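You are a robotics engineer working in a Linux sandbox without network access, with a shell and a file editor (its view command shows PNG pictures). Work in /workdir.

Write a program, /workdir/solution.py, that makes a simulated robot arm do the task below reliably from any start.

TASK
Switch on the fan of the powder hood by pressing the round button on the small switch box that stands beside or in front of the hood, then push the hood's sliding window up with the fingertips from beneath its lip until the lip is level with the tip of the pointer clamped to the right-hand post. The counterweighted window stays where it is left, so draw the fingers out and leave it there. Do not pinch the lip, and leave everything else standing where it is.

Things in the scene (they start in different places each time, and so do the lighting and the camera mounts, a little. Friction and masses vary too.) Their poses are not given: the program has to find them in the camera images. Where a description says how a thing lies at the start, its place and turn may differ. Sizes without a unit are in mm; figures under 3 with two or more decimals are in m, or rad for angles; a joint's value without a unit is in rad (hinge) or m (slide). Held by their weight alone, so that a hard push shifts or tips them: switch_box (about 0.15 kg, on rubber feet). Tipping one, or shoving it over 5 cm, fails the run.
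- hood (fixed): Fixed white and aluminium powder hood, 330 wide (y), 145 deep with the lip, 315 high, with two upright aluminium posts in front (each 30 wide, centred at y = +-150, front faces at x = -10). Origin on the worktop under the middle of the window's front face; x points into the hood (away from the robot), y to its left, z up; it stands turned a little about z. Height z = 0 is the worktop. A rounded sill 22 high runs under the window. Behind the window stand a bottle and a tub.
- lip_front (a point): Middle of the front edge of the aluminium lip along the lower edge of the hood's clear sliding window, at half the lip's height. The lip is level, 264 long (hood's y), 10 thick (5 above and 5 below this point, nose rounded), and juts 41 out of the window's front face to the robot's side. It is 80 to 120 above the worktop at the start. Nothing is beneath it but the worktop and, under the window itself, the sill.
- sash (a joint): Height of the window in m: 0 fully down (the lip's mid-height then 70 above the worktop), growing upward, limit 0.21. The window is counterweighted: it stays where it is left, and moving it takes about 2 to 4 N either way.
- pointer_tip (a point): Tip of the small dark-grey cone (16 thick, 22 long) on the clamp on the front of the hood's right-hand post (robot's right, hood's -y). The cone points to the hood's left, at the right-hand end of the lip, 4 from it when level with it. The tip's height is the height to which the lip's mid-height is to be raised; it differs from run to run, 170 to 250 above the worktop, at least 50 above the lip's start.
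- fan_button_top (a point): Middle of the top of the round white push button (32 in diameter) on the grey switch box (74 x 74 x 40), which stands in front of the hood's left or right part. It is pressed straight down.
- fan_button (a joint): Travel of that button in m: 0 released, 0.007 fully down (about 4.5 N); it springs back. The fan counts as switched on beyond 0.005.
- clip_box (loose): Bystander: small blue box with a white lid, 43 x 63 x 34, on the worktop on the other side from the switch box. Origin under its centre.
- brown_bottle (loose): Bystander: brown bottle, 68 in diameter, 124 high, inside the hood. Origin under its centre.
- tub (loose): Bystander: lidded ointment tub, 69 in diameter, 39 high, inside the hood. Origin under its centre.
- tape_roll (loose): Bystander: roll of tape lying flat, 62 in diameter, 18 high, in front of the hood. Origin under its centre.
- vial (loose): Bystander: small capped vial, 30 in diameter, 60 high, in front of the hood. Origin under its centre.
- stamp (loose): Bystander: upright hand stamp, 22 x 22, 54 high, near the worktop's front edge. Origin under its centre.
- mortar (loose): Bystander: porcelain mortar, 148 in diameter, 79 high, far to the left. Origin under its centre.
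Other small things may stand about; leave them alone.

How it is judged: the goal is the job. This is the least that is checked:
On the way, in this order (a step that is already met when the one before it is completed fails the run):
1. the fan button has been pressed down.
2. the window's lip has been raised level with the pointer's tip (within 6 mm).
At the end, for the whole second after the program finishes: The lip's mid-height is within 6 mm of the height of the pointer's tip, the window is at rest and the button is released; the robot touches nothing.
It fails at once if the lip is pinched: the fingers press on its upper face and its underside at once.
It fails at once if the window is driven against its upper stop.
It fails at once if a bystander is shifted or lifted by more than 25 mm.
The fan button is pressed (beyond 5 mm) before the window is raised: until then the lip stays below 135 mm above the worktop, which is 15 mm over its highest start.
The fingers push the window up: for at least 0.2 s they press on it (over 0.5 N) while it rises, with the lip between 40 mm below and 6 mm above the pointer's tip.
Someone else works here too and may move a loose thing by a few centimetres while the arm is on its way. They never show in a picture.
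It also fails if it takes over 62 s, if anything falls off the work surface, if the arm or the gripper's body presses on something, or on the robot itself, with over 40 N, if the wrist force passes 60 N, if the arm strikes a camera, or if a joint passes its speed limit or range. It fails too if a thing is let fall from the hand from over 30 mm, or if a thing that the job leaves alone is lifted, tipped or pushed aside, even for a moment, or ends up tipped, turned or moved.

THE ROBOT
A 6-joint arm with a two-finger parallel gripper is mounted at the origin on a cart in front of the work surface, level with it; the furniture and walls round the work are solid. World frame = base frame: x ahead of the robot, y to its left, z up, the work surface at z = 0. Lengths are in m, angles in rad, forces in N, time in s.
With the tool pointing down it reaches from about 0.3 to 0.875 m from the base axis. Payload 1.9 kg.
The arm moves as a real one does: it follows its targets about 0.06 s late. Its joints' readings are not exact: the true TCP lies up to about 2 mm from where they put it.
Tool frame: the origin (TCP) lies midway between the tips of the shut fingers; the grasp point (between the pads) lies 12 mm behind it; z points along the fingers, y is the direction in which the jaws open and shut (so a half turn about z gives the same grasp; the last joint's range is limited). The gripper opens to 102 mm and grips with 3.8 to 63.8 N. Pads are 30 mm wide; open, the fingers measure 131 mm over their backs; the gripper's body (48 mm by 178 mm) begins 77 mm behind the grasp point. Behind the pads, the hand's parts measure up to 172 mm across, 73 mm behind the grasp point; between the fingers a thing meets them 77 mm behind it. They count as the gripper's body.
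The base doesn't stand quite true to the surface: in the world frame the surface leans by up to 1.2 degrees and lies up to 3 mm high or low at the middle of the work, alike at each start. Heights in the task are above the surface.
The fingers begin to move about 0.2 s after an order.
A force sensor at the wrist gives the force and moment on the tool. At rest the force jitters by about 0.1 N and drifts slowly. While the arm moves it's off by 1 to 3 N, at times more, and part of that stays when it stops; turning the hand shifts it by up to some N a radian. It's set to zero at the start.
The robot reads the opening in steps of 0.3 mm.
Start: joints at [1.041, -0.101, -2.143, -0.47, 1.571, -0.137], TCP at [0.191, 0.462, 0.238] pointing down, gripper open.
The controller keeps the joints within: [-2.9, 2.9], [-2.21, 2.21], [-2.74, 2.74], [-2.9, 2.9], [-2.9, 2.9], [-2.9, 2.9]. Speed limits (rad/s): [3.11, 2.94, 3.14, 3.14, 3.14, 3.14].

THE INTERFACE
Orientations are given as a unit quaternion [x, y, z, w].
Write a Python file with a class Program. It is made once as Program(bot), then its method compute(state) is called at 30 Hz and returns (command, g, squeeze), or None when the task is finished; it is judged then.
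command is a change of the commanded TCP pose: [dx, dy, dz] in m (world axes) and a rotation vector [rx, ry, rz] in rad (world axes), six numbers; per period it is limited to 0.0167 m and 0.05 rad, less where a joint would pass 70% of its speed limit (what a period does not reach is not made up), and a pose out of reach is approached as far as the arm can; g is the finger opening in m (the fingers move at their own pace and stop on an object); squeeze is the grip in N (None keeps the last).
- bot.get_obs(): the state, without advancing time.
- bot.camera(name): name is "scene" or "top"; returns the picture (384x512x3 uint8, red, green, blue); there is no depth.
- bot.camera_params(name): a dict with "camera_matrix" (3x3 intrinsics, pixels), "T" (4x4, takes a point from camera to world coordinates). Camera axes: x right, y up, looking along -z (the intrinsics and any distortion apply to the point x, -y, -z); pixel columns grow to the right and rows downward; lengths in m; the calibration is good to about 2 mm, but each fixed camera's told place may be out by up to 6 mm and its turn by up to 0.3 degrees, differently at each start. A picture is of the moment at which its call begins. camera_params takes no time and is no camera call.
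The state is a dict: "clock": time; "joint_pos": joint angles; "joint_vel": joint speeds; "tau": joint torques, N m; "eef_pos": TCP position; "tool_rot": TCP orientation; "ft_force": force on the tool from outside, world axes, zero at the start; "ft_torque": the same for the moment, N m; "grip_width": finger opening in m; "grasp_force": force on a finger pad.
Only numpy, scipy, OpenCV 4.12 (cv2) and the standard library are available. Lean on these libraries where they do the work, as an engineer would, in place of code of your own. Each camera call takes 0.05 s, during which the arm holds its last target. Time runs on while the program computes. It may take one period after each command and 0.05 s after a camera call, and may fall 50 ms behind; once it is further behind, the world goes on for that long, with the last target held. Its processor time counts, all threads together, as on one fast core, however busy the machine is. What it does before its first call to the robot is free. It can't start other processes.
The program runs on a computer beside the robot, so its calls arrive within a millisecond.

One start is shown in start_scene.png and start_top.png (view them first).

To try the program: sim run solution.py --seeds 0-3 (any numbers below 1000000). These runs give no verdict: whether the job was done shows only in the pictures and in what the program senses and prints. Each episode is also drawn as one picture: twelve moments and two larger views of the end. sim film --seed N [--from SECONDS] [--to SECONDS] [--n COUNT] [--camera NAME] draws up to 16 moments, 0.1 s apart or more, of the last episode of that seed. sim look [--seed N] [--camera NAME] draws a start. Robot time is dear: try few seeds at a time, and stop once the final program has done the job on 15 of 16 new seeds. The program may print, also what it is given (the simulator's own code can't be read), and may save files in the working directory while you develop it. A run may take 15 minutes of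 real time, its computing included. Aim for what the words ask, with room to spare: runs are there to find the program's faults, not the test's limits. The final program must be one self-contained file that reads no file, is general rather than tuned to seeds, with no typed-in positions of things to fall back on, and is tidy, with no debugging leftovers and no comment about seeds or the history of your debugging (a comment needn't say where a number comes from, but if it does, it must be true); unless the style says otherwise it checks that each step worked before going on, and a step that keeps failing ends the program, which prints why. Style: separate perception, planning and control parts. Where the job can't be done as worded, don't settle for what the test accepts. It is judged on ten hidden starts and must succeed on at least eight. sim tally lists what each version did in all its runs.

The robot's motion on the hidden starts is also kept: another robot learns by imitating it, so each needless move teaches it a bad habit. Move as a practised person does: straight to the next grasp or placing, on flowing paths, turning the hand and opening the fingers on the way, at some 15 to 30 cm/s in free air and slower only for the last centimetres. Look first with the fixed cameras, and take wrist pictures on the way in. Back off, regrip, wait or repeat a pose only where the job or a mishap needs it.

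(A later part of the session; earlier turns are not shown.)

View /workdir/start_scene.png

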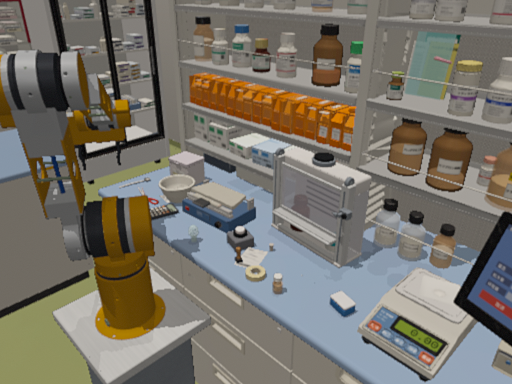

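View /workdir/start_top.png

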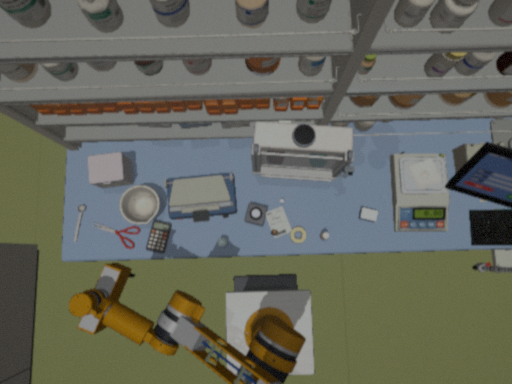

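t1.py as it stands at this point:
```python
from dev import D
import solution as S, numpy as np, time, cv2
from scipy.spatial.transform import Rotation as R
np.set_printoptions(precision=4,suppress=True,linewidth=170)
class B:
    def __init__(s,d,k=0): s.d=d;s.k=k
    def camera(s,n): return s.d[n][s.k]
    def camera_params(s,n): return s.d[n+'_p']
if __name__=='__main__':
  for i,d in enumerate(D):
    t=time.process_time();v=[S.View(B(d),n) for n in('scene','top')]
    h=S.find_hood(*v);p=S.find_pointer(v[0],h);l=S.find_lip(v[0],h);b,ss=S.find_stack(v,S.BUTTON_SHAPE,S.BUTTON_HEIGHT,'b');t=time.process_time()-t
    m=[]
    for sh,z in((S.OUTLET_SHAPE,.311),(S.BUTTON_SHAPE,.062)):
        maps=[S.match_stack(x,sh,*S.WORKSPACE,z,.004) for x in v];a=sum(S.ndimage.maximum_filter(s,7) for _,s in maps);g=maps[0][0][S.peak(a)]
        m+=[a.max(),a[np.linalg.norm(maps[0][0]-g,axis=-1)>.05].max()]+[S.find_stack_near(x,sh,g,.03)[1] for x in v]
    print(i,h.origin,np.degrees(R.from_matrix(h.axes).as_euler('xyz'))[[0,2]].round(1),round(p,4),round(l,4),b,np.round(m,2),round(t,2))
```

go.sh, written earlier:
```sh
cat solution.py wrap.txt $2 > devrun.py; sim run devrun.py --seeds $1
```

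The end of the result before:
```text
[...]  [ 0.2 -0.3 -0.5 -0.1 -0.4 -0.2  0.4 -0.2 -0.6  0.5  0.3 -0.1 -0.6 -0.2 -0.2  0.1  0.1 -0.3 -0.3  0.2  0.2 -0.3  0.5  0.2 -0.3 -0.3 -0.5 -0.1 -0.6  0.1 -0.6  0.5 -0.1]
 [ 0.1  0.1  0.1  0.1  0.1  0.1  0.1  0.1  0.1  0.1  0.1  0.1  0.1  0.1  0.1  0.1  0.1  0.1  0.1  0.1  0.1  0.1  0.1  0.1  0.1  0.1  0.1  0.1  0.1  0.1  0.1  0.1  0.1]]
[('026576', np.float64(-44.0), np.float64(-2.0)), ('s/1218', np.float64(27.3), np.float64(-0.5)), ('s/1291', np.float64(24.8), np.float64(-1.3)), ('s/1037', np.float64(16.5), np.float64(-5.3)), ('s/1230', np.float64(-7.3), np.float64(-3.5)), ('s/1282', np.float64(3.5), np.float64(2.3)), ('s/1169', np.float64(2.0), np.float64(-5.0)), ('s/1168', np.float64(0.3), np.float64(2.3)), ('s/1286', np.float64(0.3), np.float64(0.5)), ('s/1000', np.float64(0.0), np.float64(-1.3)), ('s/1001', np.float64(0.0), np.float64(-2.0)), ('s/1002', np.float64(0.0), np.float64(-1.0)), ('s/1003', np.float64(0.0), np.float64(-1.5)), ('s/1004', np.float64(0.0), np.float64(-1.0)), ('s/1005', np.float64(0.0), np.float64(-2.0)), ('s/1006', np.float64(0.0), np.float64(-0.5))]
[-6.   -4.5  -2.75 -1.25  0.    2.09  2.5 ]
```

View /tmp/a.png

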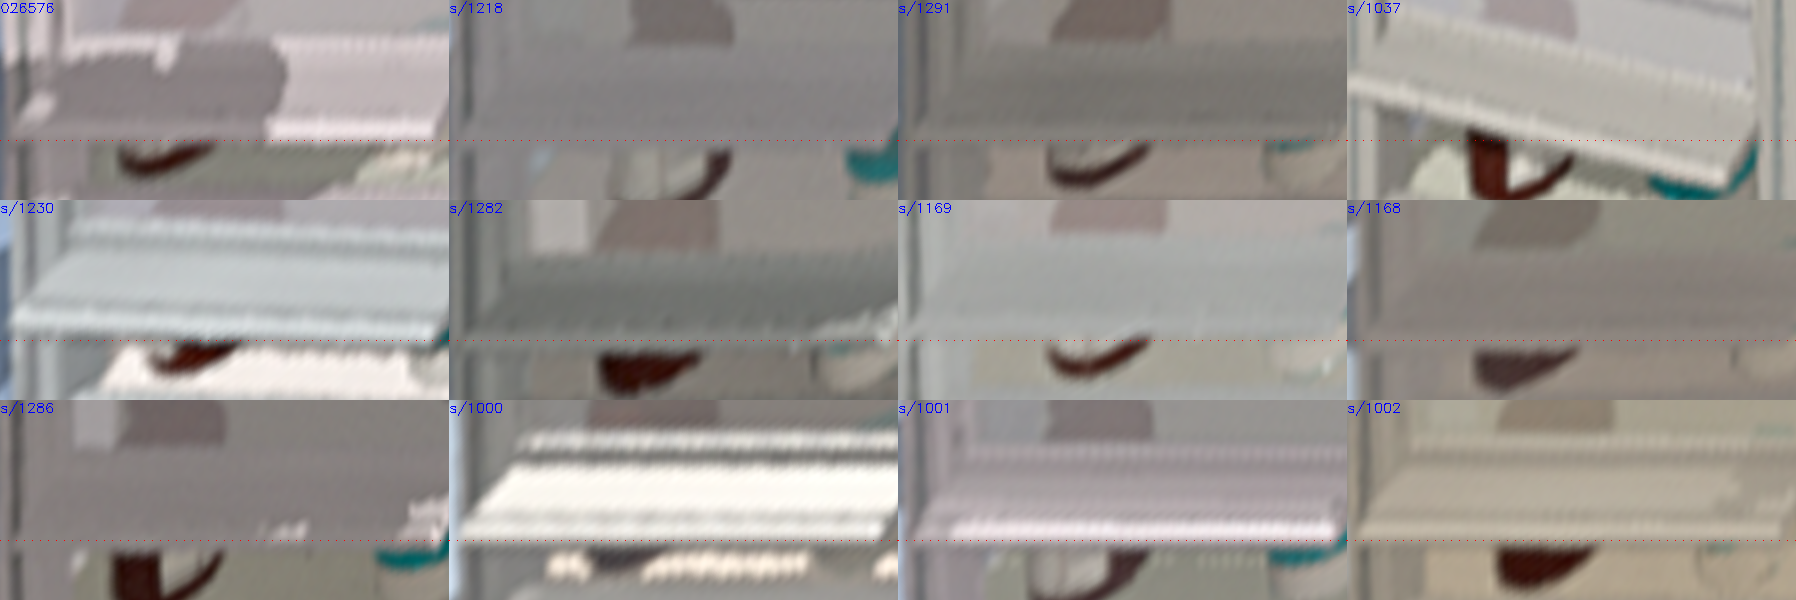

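```bash
cd /workdir; cat > lk9.py <<'E'
from t1 import *
import pickle
res=[]
for f,d,h,s in pickle.load(open('lk.pkl','rb')):
    h=S.Hood(**h);v=S.View(B(d),'scene');r=S.find_lip_roughly(v,h);g=S.find_glint(v,h,S.LIP_MIDDLE,r,.008,6);l=S.find_lip(v,h)
    H=r+np.arange(-.018,.006,.00025);V=S.colour_change(v,h,S.NOSE_X,H,'y');dV=-np.gradient(V)*4;k=dV[16:-16].argmax()+16
    res.append((f,g,l,H[k]+.006,dV[k]))
d=np.array([(r[3]-r[1])*1e3 for r in res if r[1]]);print(np.percentile(d,[0,1,5,25,50,75,95,99,100]).round(1),np.percentile([r[4] for r in res],[0,5,50]))
for r in res:
    if r[1] is None or abs((r[3]-r[1])*1e3-np.median(d))>2 or r[0][0]!='l' and r[0][0]!='D' or r[0][:4]=='logs': print(r[0],r[1] is not None,'cut-lip %+.1f  %.2f'%((r[3]-r[2])*1e3,r[4]))
E
python3 lk9.py; sh go.sh 205 touch.txt
```

```text
[-7.7 -2.6  0.8  1.8  2.3  2.8  3.8  4.5  5.8] [0.1444 0.1794 0.3006]
looks/1007.png True cut-lip +0.0  0.39
looks/1024.png True cut-lip +4.3  0.25
looks/1028.png True cut-lip -6.5  0.23
looks/1031.png True cut-lip +5.0  0.25
looks/1037.png False cut-lip -2.2  0.30
looks/1048.png False cut-lip +1.8  0.32
looks/1050.png True cut-lip +4.3  0.36
looks/1057.png True cut-lip +0.5  0.47
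looks/1058.png False cut-lip +1.0  0.29
looks/1073.png False cut-lip +0.8  0.43
looks/1117.png False cut-lip +0.8  0.39
looks/1121.png True cut-lip -3.0  0.26
looks/1127.png False cut-lip -0.7  0.30
looks/1143.png True cut-lip -8.2  0.27
looks/1157.png False cut-lip +1.0  0.23
looks/1168.png False cut-lip +1.3  0.16
looks/1169.png False cut-lip +7.0  0.22
looks/1173.png True cut-lip +1.3  0.37
looks/1218.png False cut-lip +0.8  0.23
looks/1252.png True cut-lip -2.2  0.31
looks/1255.png True cut-lip -4.5  0.34
looks/1260.png True cut-lip +0.0  0.24
looks/1273.png True cut-lip +5.5  0.22
looks/1275.png True cut-lip +6.0  0.32
looks/1286.png False cut-lip -0.2  0.39
looks/1291.png False cut-lip +4.3  0.27
looks/1292.png True cut-lip +4.3  0.29
looks/1297.png True cut-lip +4.3  0.30
logs/1799217026576.pkl True cut-lip +3.5  0.17
old/1799216857692.pkl False cut-lip +2.0  0.19
old/1799216914702.pkl False cut-lip +2.0  0.19
old/1799216859928.pkl True cut-lip +1.8  0.34
old/1799215384796.pkl True cut-lip +2.8  0.22
old/1799216107473.pkl False cut-lip +2.0  0.19
old/1799215356345.pkl True cut-lip +3.8  0.21
old/1799216112683.pkl True cut-lip +1.8  0.34
old/1799215238536.pkl True cut-lip +2.8  0.20
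old/1799215867829.pkl True cut-lip -1.7  0.24
old/1799215738591.pkl True cut-lip +1.3  0.27
old/1799215739847.pkl True cut-lip +3.3  0.28
old/1799215895700.pkl True cut-lip +3.0  0.15
old/1799215737293.pkl True cut-lip +3.8  0.21
old/1799215994456.pkl True cut-lip +3.0  0.15
old/1799215739286.pkl True cut-lip +3.8  0.21
old/1799215390430.pkl True cut-lip +3.3  0.28
seed 205: ran (20.08 s, 0.18 s of it while the program computed)
  peaks (forces smoothed over 0.04 s; joint_speed as a share of its limit): {'wrist_N': 22.97, 'joint_speed': 0.55}
  printed:
    The fan is switched on.
    The lip is seen +1.3 mm from the pointer.
    cone 110 [9.99 9.9  9.79 9.74] [0.8 1.7 2.7 4. ]
    lip 43 [8.68 8.44 8.22 8.02] [0.3 0.4 0.1 1.6]
    logs/1799217646555.pkl
    lip0 78.8 ptr 205.4 pitch 55 zerr -0.4 drop exp 35.1 felt [32.1] seen [31.1, 33.1]
    button [ 0.443 -0.019  0.067] z err 3.3 relook [(array([ 0., -0.]), 0.89)] Fmax after [9.  3.2 6.6]
seed 205 drawn, picture: /workdir/pics/film_51_205.png
1 run
```

```bash
cd /workdir; sim run solution.py --seeds 300-307 | grep -v -e drawn -e printed:
```

```text
seed 300: ran (11.86 s, 0.16 s of it while the program computed)
  peaks (forces smoothed over 0.04 s; joint_speed as a share of its limit): {'wrist_N': 14.17, 'joint_speed': 0.45}
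    The fan is switched on.
    The lip is seen -1.3 mm from the pointer.
seed 301: ran (12.09 s, 0.16 s of it while the program computed)
  peaks (forces smoothed over 0.04 s; joint_speed as a share of its limit): {'wrist_N': 15.03, 'joint_speed': 0.44}
    The fan is switched on.
    The lip is seen -0.8 mm from the pointer.
seed 302: ran (11.75 s, 0.15 s of it while the program computed)
  peaks (forces smoothed over 0.04 s; joint_speed as a share of its limit): {'wrist_N': 16.28, 'joint_speed': 0.44}
    The fan is switched on.
    The lip is seen +0.0 mm from the pointer.
seed 303: ran (10.32 s, 0.15 s of it while the program computed)
  peaks (forces smoothed over 0.04 s; joint_speed as a share of its limit): {'wrist_N': 24.22, 'joint_speed': 0.46}
    The fan is switched on.
    The lip is seen +0.8 mm from the pointer.
seed 304: ran (11.48 s, 0.15 s of it while the program computed)
  peaks (forces smoothed over 0.04 s; joint_speed as a share of its limit): {'wrist_N': 19.7, 'joint_speed': 0.54}
    The fan is switched on.
    The lip was felt on the fingers up to the pointer, but is in shadow there.
seed 305: ran (12.32 s, 0.16 s of it while the program computed)
  peaks (forces smoothed over 0.04 s; joint_speed as a share of its limit): {'wrist_N': 14.53, 'joint_speed': 0.45}
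    The fan is switched on.
    The lip is seen +0.0 mm from the pointer.
seed 306: ran (11.66 s, 0.16 s of it while the program computed)
  peaks (forces smoothed over 0.04 s; joint_speed as a share of its limit): {'wrist_N': 20.66, 'joint_speed': 0.52}
    The fan is switched on.
    The lip is seen +0.0 mm from the pointer.
seed 307: ran (11.22 s, 0.15 s of it while the program computed)
  peaks (forces smoothed over 0.04 s; joint_speed as a share of its limit): {'wrist_N': 13.39, 'joint_speed': 0.45}
    The fan is switched on.
    The lip is seen +0.8 mm from the pointer.
8 run
```

```bash
cd /workdir; sim run solution.py --seeds 308-315 | grep -v -e drawn -e printed:; sim tally; python3 - <<'E'
import cv2,glob,numpy as np
F=[cv2.imread(glob.glob(f'pics/film_*_{s}.png')[-1]) for s in range(300,316)]
a=[cv2.resize(f[830:1040,840:1110],None,fx=1.8,fy=1.8,interpolation=cv2.INTER_CUBIC) for f in F]
cv2.imwrite('/tmp/a.png',np.vstack([np.hstack(a[i*4:i*4+4]) for i in range(4)]))
E
```

View /tmp/a.png

```text
seed 308: ran (12.12 s, 0.16 s of it while the program computed)
  peaks (forces smoothed over 0.04 s; joint_speed as a share of its limit): {'wrist_N': 16.9, 'joint_speed': 0.45}
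    The fan is switched on.
    The lip is seen -1.5 mm from the pointer.
seed 309: ran (11.72 s, 0.15 s of it while the program computed)
  peaks (forces smoothed over 0.04 s; joint_speed as a share of its limit): {'wrist_N': 11.93, 'joint_speed': 0.41}
    The fan is switched on.
    The lip is seen -0.5 mm from the pointer.
seed 310: ran (11.32 s, 0.16 s of it while the program computed)
  peaks (forces smoothed over 0.04 s; joint_speed as a share of its limit): {'wrist_N': 15.51, 'joint_speed': 0.48}
    The fan is switched on.
    The lip is seen -0.8 mm from the pointer.
seed 311: ran (11.82 s, 0.16 s of it while the program computed)
  peaks (forces smoothed over 0.04 s; joint_speed as a share of its limit): {'wrist_N': 17.32, 'joint_speed': 0.48}
    The fan is switched on.
    The lip is seen +1.0 mm from the pointer.
seed 312: ran (10.22 s, 0.16 s of it while the program computed)
  peaks (forces smoothed over 0.04 s; joint_speed as a share of its limit): {'wrist_N': 21.41, 'joint_speed': 0.41}
    The fan is switched on.
    The lip is seen +0.0 mm from the pointer.
seed 313: ran (8.86 s, 0.14 s of it while the program computed)
  peaks (forces smoothed over 0.04 s; joint_speed as a share of its limit): {'wrist_N': 41.47, 'joint_speed': 0.42}
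    The fan is switched on.
    Stopped: the hand has run into something.
seed 314: ran (10.62 s, 0.16 s of it while the program computed)
  peaks (forces smoothed over 0.04 s; joint_speed as a share of its limit): {'wrist_N': 22.67, 'joint_speed': 0.4}
    The fan is switched on.
    The lip is seen -0.8 mm from the pointer.
seed 315: ran (12.28 s, 0.15 s of it while the program computed)
  peaks (forces smoothed over 0.04 s; joint_speed as a share of its limit): {'wrist_N': 13.53, 'joint_speed': 0.57}
    The fan is switched on.
    The lip is seen -2.3 mm from the pointer.
8 run
versions 1-4: 21 runs
version 5, devrun.py: 4 runs, on seeds 8,11,20-21; peak wrist force 22 N, highest fall 0 mm, largest shift of a thing to be left alone 0 mm
version 6, devrun.py: 1 runs, on seeds 22; peak wrist force 16 N, highest fall 0 mm, largest shift of a thing to be left alone 0 mm
version 7, devrun.py: 1 runs, on seeds 23; peak wrist force 18 N, highest fall 0 mm, largest shift of a thing to be left alone 0 mm
version 8, devrun.py: 1 runs, on seeds 23; peak wrist force 21 N, highest fall 0 mm, largest shift of a thing to be left alone 0 mm
version 9, solution.py: 8 runs, on seeds 100-107; peak wrist force 26 N, highest fall 0 mm, largest shift of a thing to be left alone 0 mm
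version 10, devrun.py: 2 runs, on seeds 102,106; peak wrist force 22 N, highest fall 0 mm, largest shift of a thing to be left alone 0 mm
version 11, devrun.py: 2 runs, on seeds 102,106; peak wrist force 29 N, highest fall 0 mm, largest shift of a thing to be left alone 0 mm
version 12, devrun.py: 1 runs, on seeds 102; peak wrist force 18 N, highest fall 0 mm, largest shift of a thing to be left alone 0 mm
version 13, solution.py: 8 runs, on seeds 200-207; peak wrist force 60 N, highest fall 0 mm, largest shift of a thing to be left alone 0 mm
version 14, devrun.py: 1 runs, on seeds 205; peak wrist force 60 N, highest fall 0 mm, largest shift of a thing to be left alone 0 mm
version 15, devrun.py: 1 runs, on seeds 205; peak wrist force 23 N, highest fall 0 mm, largest shift of a thing to be left alone 0 mm
version 16, solution.py as it stands: 16 runs, on seeds 300-315; peak wrist force 42 N, highest fall 0 mm, largest shift of a thing to be left alone 0 mm
```

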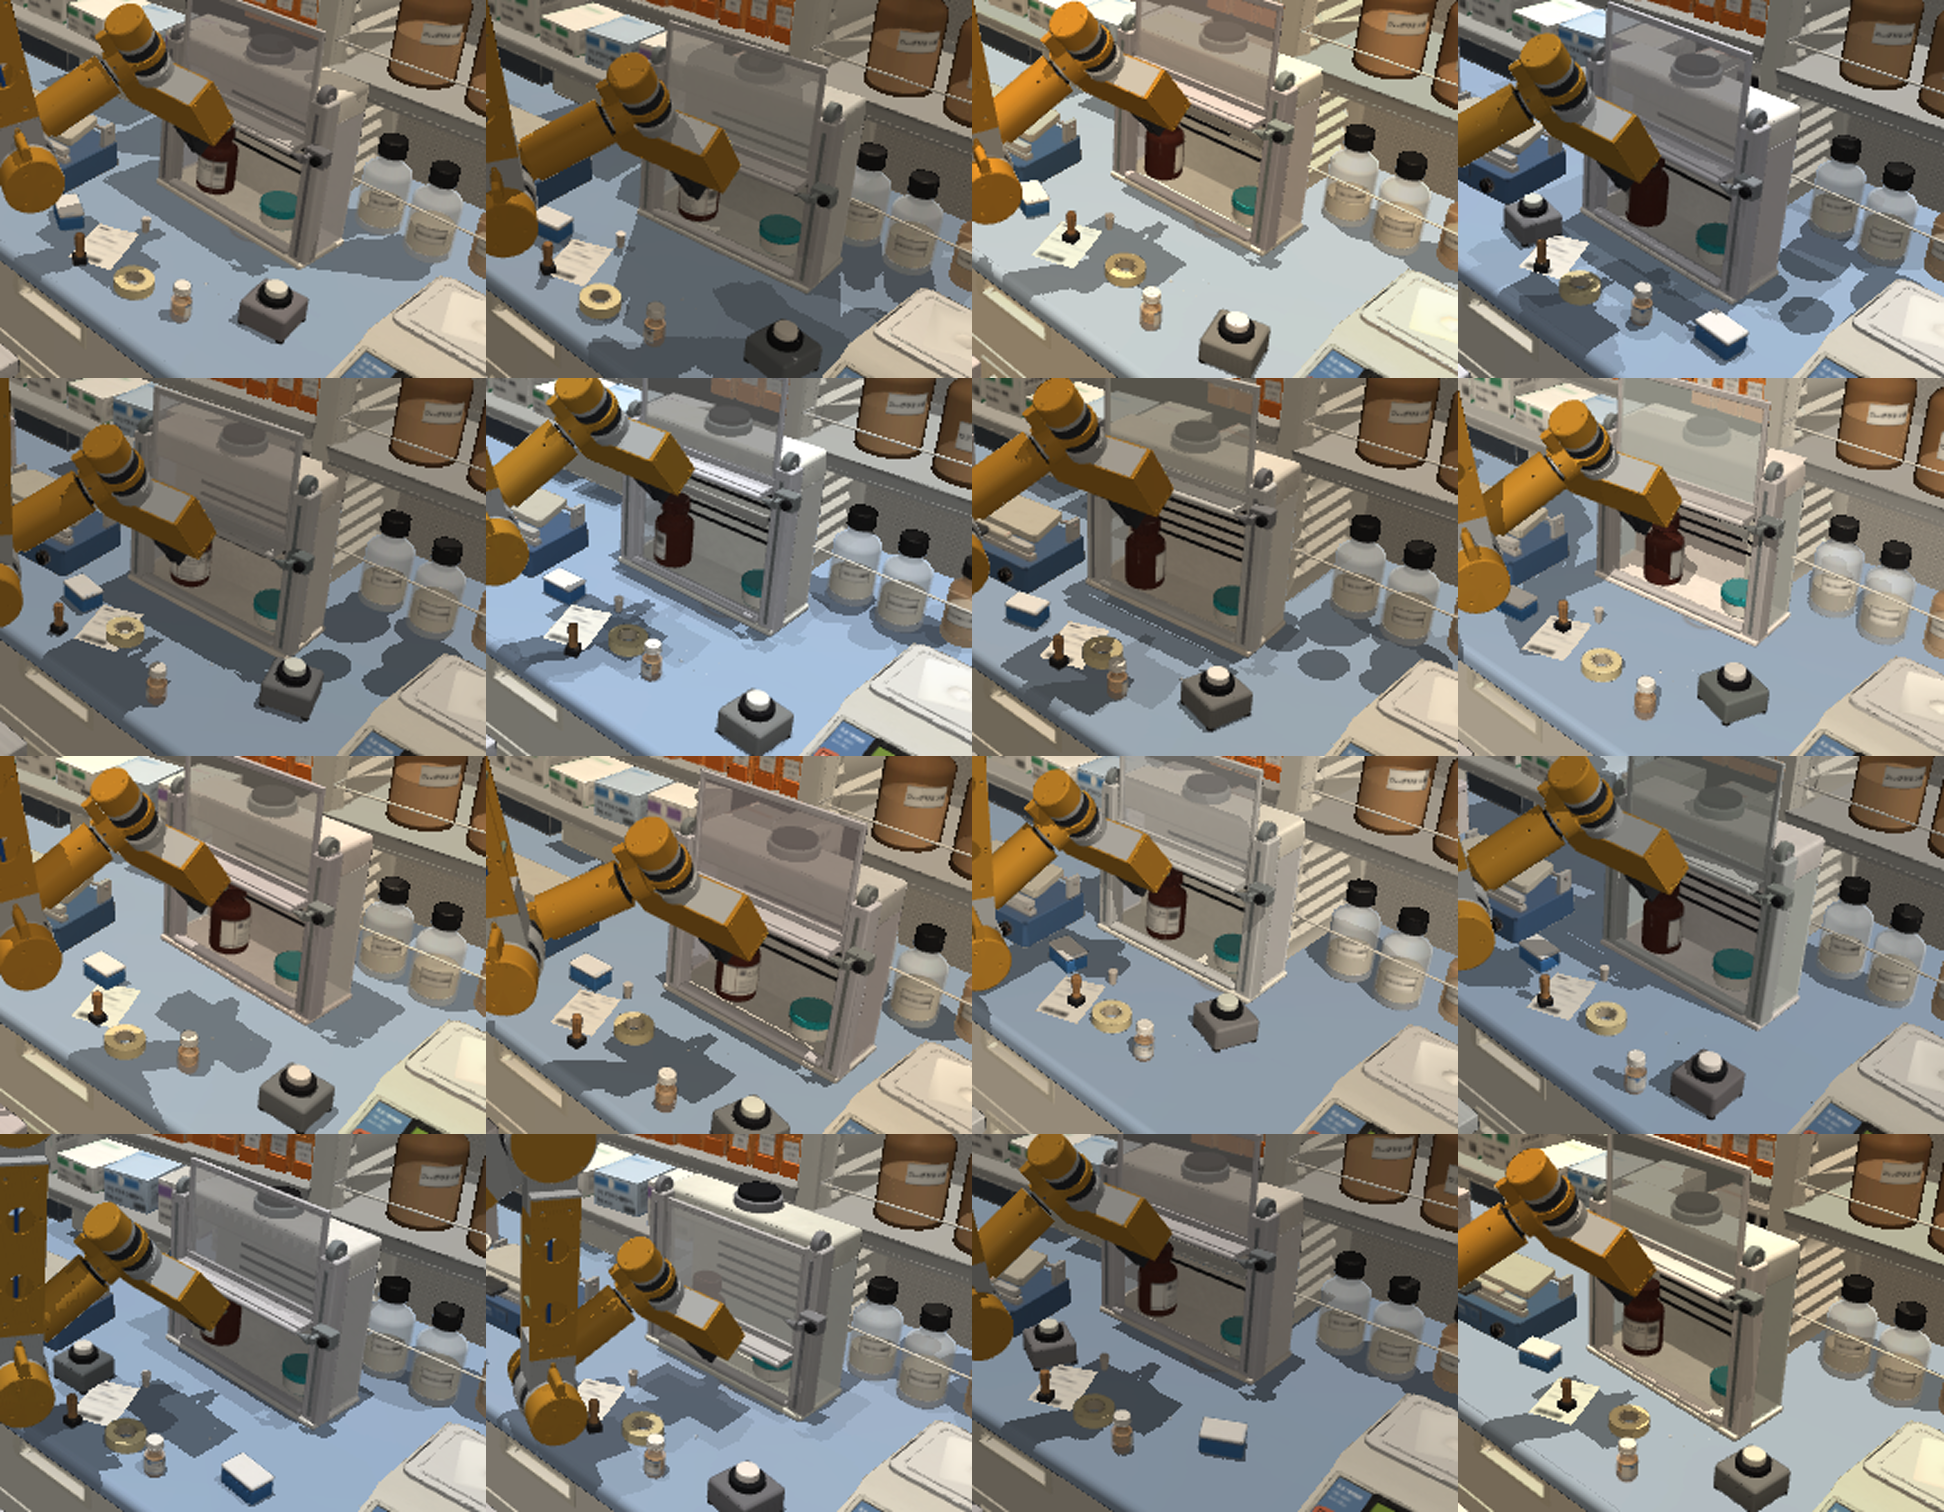

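```bash
cd /workdir; sim film --seed 313 --from 7.0 --to 7.9 --n 4 --camera top; sim film --seed 313 --from 7.0 --to 7.9 --n 4; python3 - <<'E'
import cv2,glob,numpy as np,os
fs=sorted(glob.glob('pics/part_*_313.png'),key=os.path.getmtime);t,s=[cv2.imread(f) for f in fs[-2:]]
def tiles(a,y,x): return np.hstack([cv2.resize(a[r*450+y:r*450+y+140,c*600+x:c*600+x+150],None,fx=3.2,fy=3.2,interpolation=cv2.INTER_CUBIC) for r in(0,1) for c in(0,1)])
cv2.imwrite('/tmp/a.png',np.vstack([tiles(t,140,290),tiles(s,190,310)]))
E
grep -n -i -E "seed|debug|todo" solution.py; python3 -m py_compile solution.py && wc -l solution.py
```

View /tmp/a.png

```text
picture: /workdir/pics/part_4_313.png
picture: /workdir/pics/part_5_313.png
646 solution.py
```

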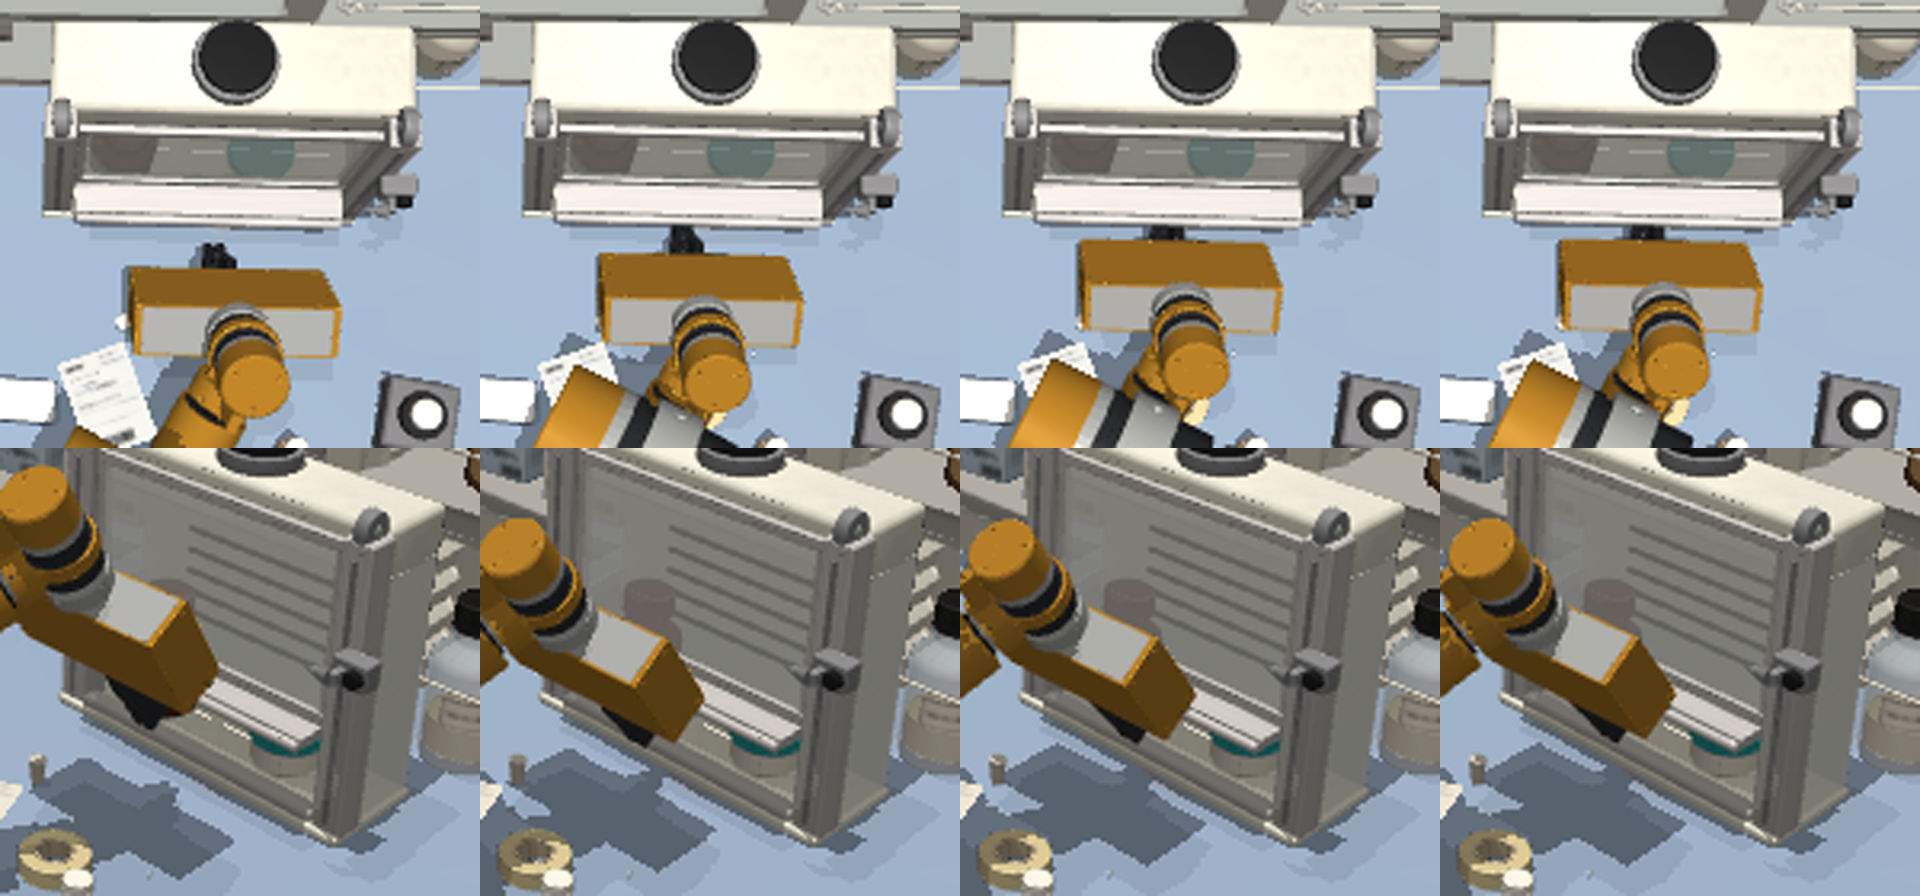

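```bash
cd /workdir && python3 -m py_compile solution.py && wc -l solution.py && grep -nE "^(import|from) |open\(|seed" solution.py; sim tally | tail -15
```

```text
646 solution.py
7:from dataclasses import dataclass
9:import cv2
10:import numpy as np
11:from scipy import ndimage, optimize, signal
12:from scipy.interpolate import BSpline
13:from scipy.spatial.transform import Rotation, Slerp
versions 1-4: 21 runs
version 5, devrun.py: 4 runs, on seeds 8,11,20-21; peak wrist force 22 N, highest fall 0 mm, largest shift of a thing to be left alone 0 mm
version 6, devrun.py: 1 runs, on seeds 22; peak wrist force 16 N, highest fall 0 mm, largest shift of a thing to be left alone 0 mm
version 7, devrun.py: 1 runs, on seeds 23; peak wrist force 18 N, highest fall 0 mm, largest shift of a thing to be left alone 0 mm
version 8, devrun.py: 1 runs, on seeds 23; peak wrist force 21 N, highest fall 0 mm, largest shift of a thing to be left alone 0 mm
version 9, solution.py: 8 runs, on seeds 100-107; peak wrist force 26 N, highest fall 0 mm, largest shift of a thing to be left alone 0 mm
version 10, devrun.py: 2 runs, on seeds 102,106; peak wrist force 22 N, highest fall 0 mm, largest shift of a thing to be left alone 0 mm
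version 11, devrun.py: 2 runs, on seeds 102,106; peak wrist force 29 N, highest fall 0 mm, largest shift of a thing to be left alone 0 mm
version 12, devrun.py: 1 runs, on seeds 102; peak wrist force 18 N, highest fall 0 mm, largest shift of a thing to be left alone 0 mm
version 13, solution.py: 8 runs, on seeds 200-207; peak wrist force 60 N, highest fall 0 mm, largest shift of a thing to be left alone 0 mm
version 14, devrun.py: 1 runs, on seeds 205; peak wrist force 60 N, highest fall 0 mm, largest shift of a thing to be left alone 0 mm
version 15, devrun.py: 1 runs, on seeds 205; peak wrist force 23 N, highest fall 0 mm, largest shift of a thing to be left alone 0 mm
version 16, solution.py as it stands: 16 runs, on seeds 300-315; peak wrist force 42 N, highest fall 0 mm, largest shift of a thing to be left alone 0 mm
```

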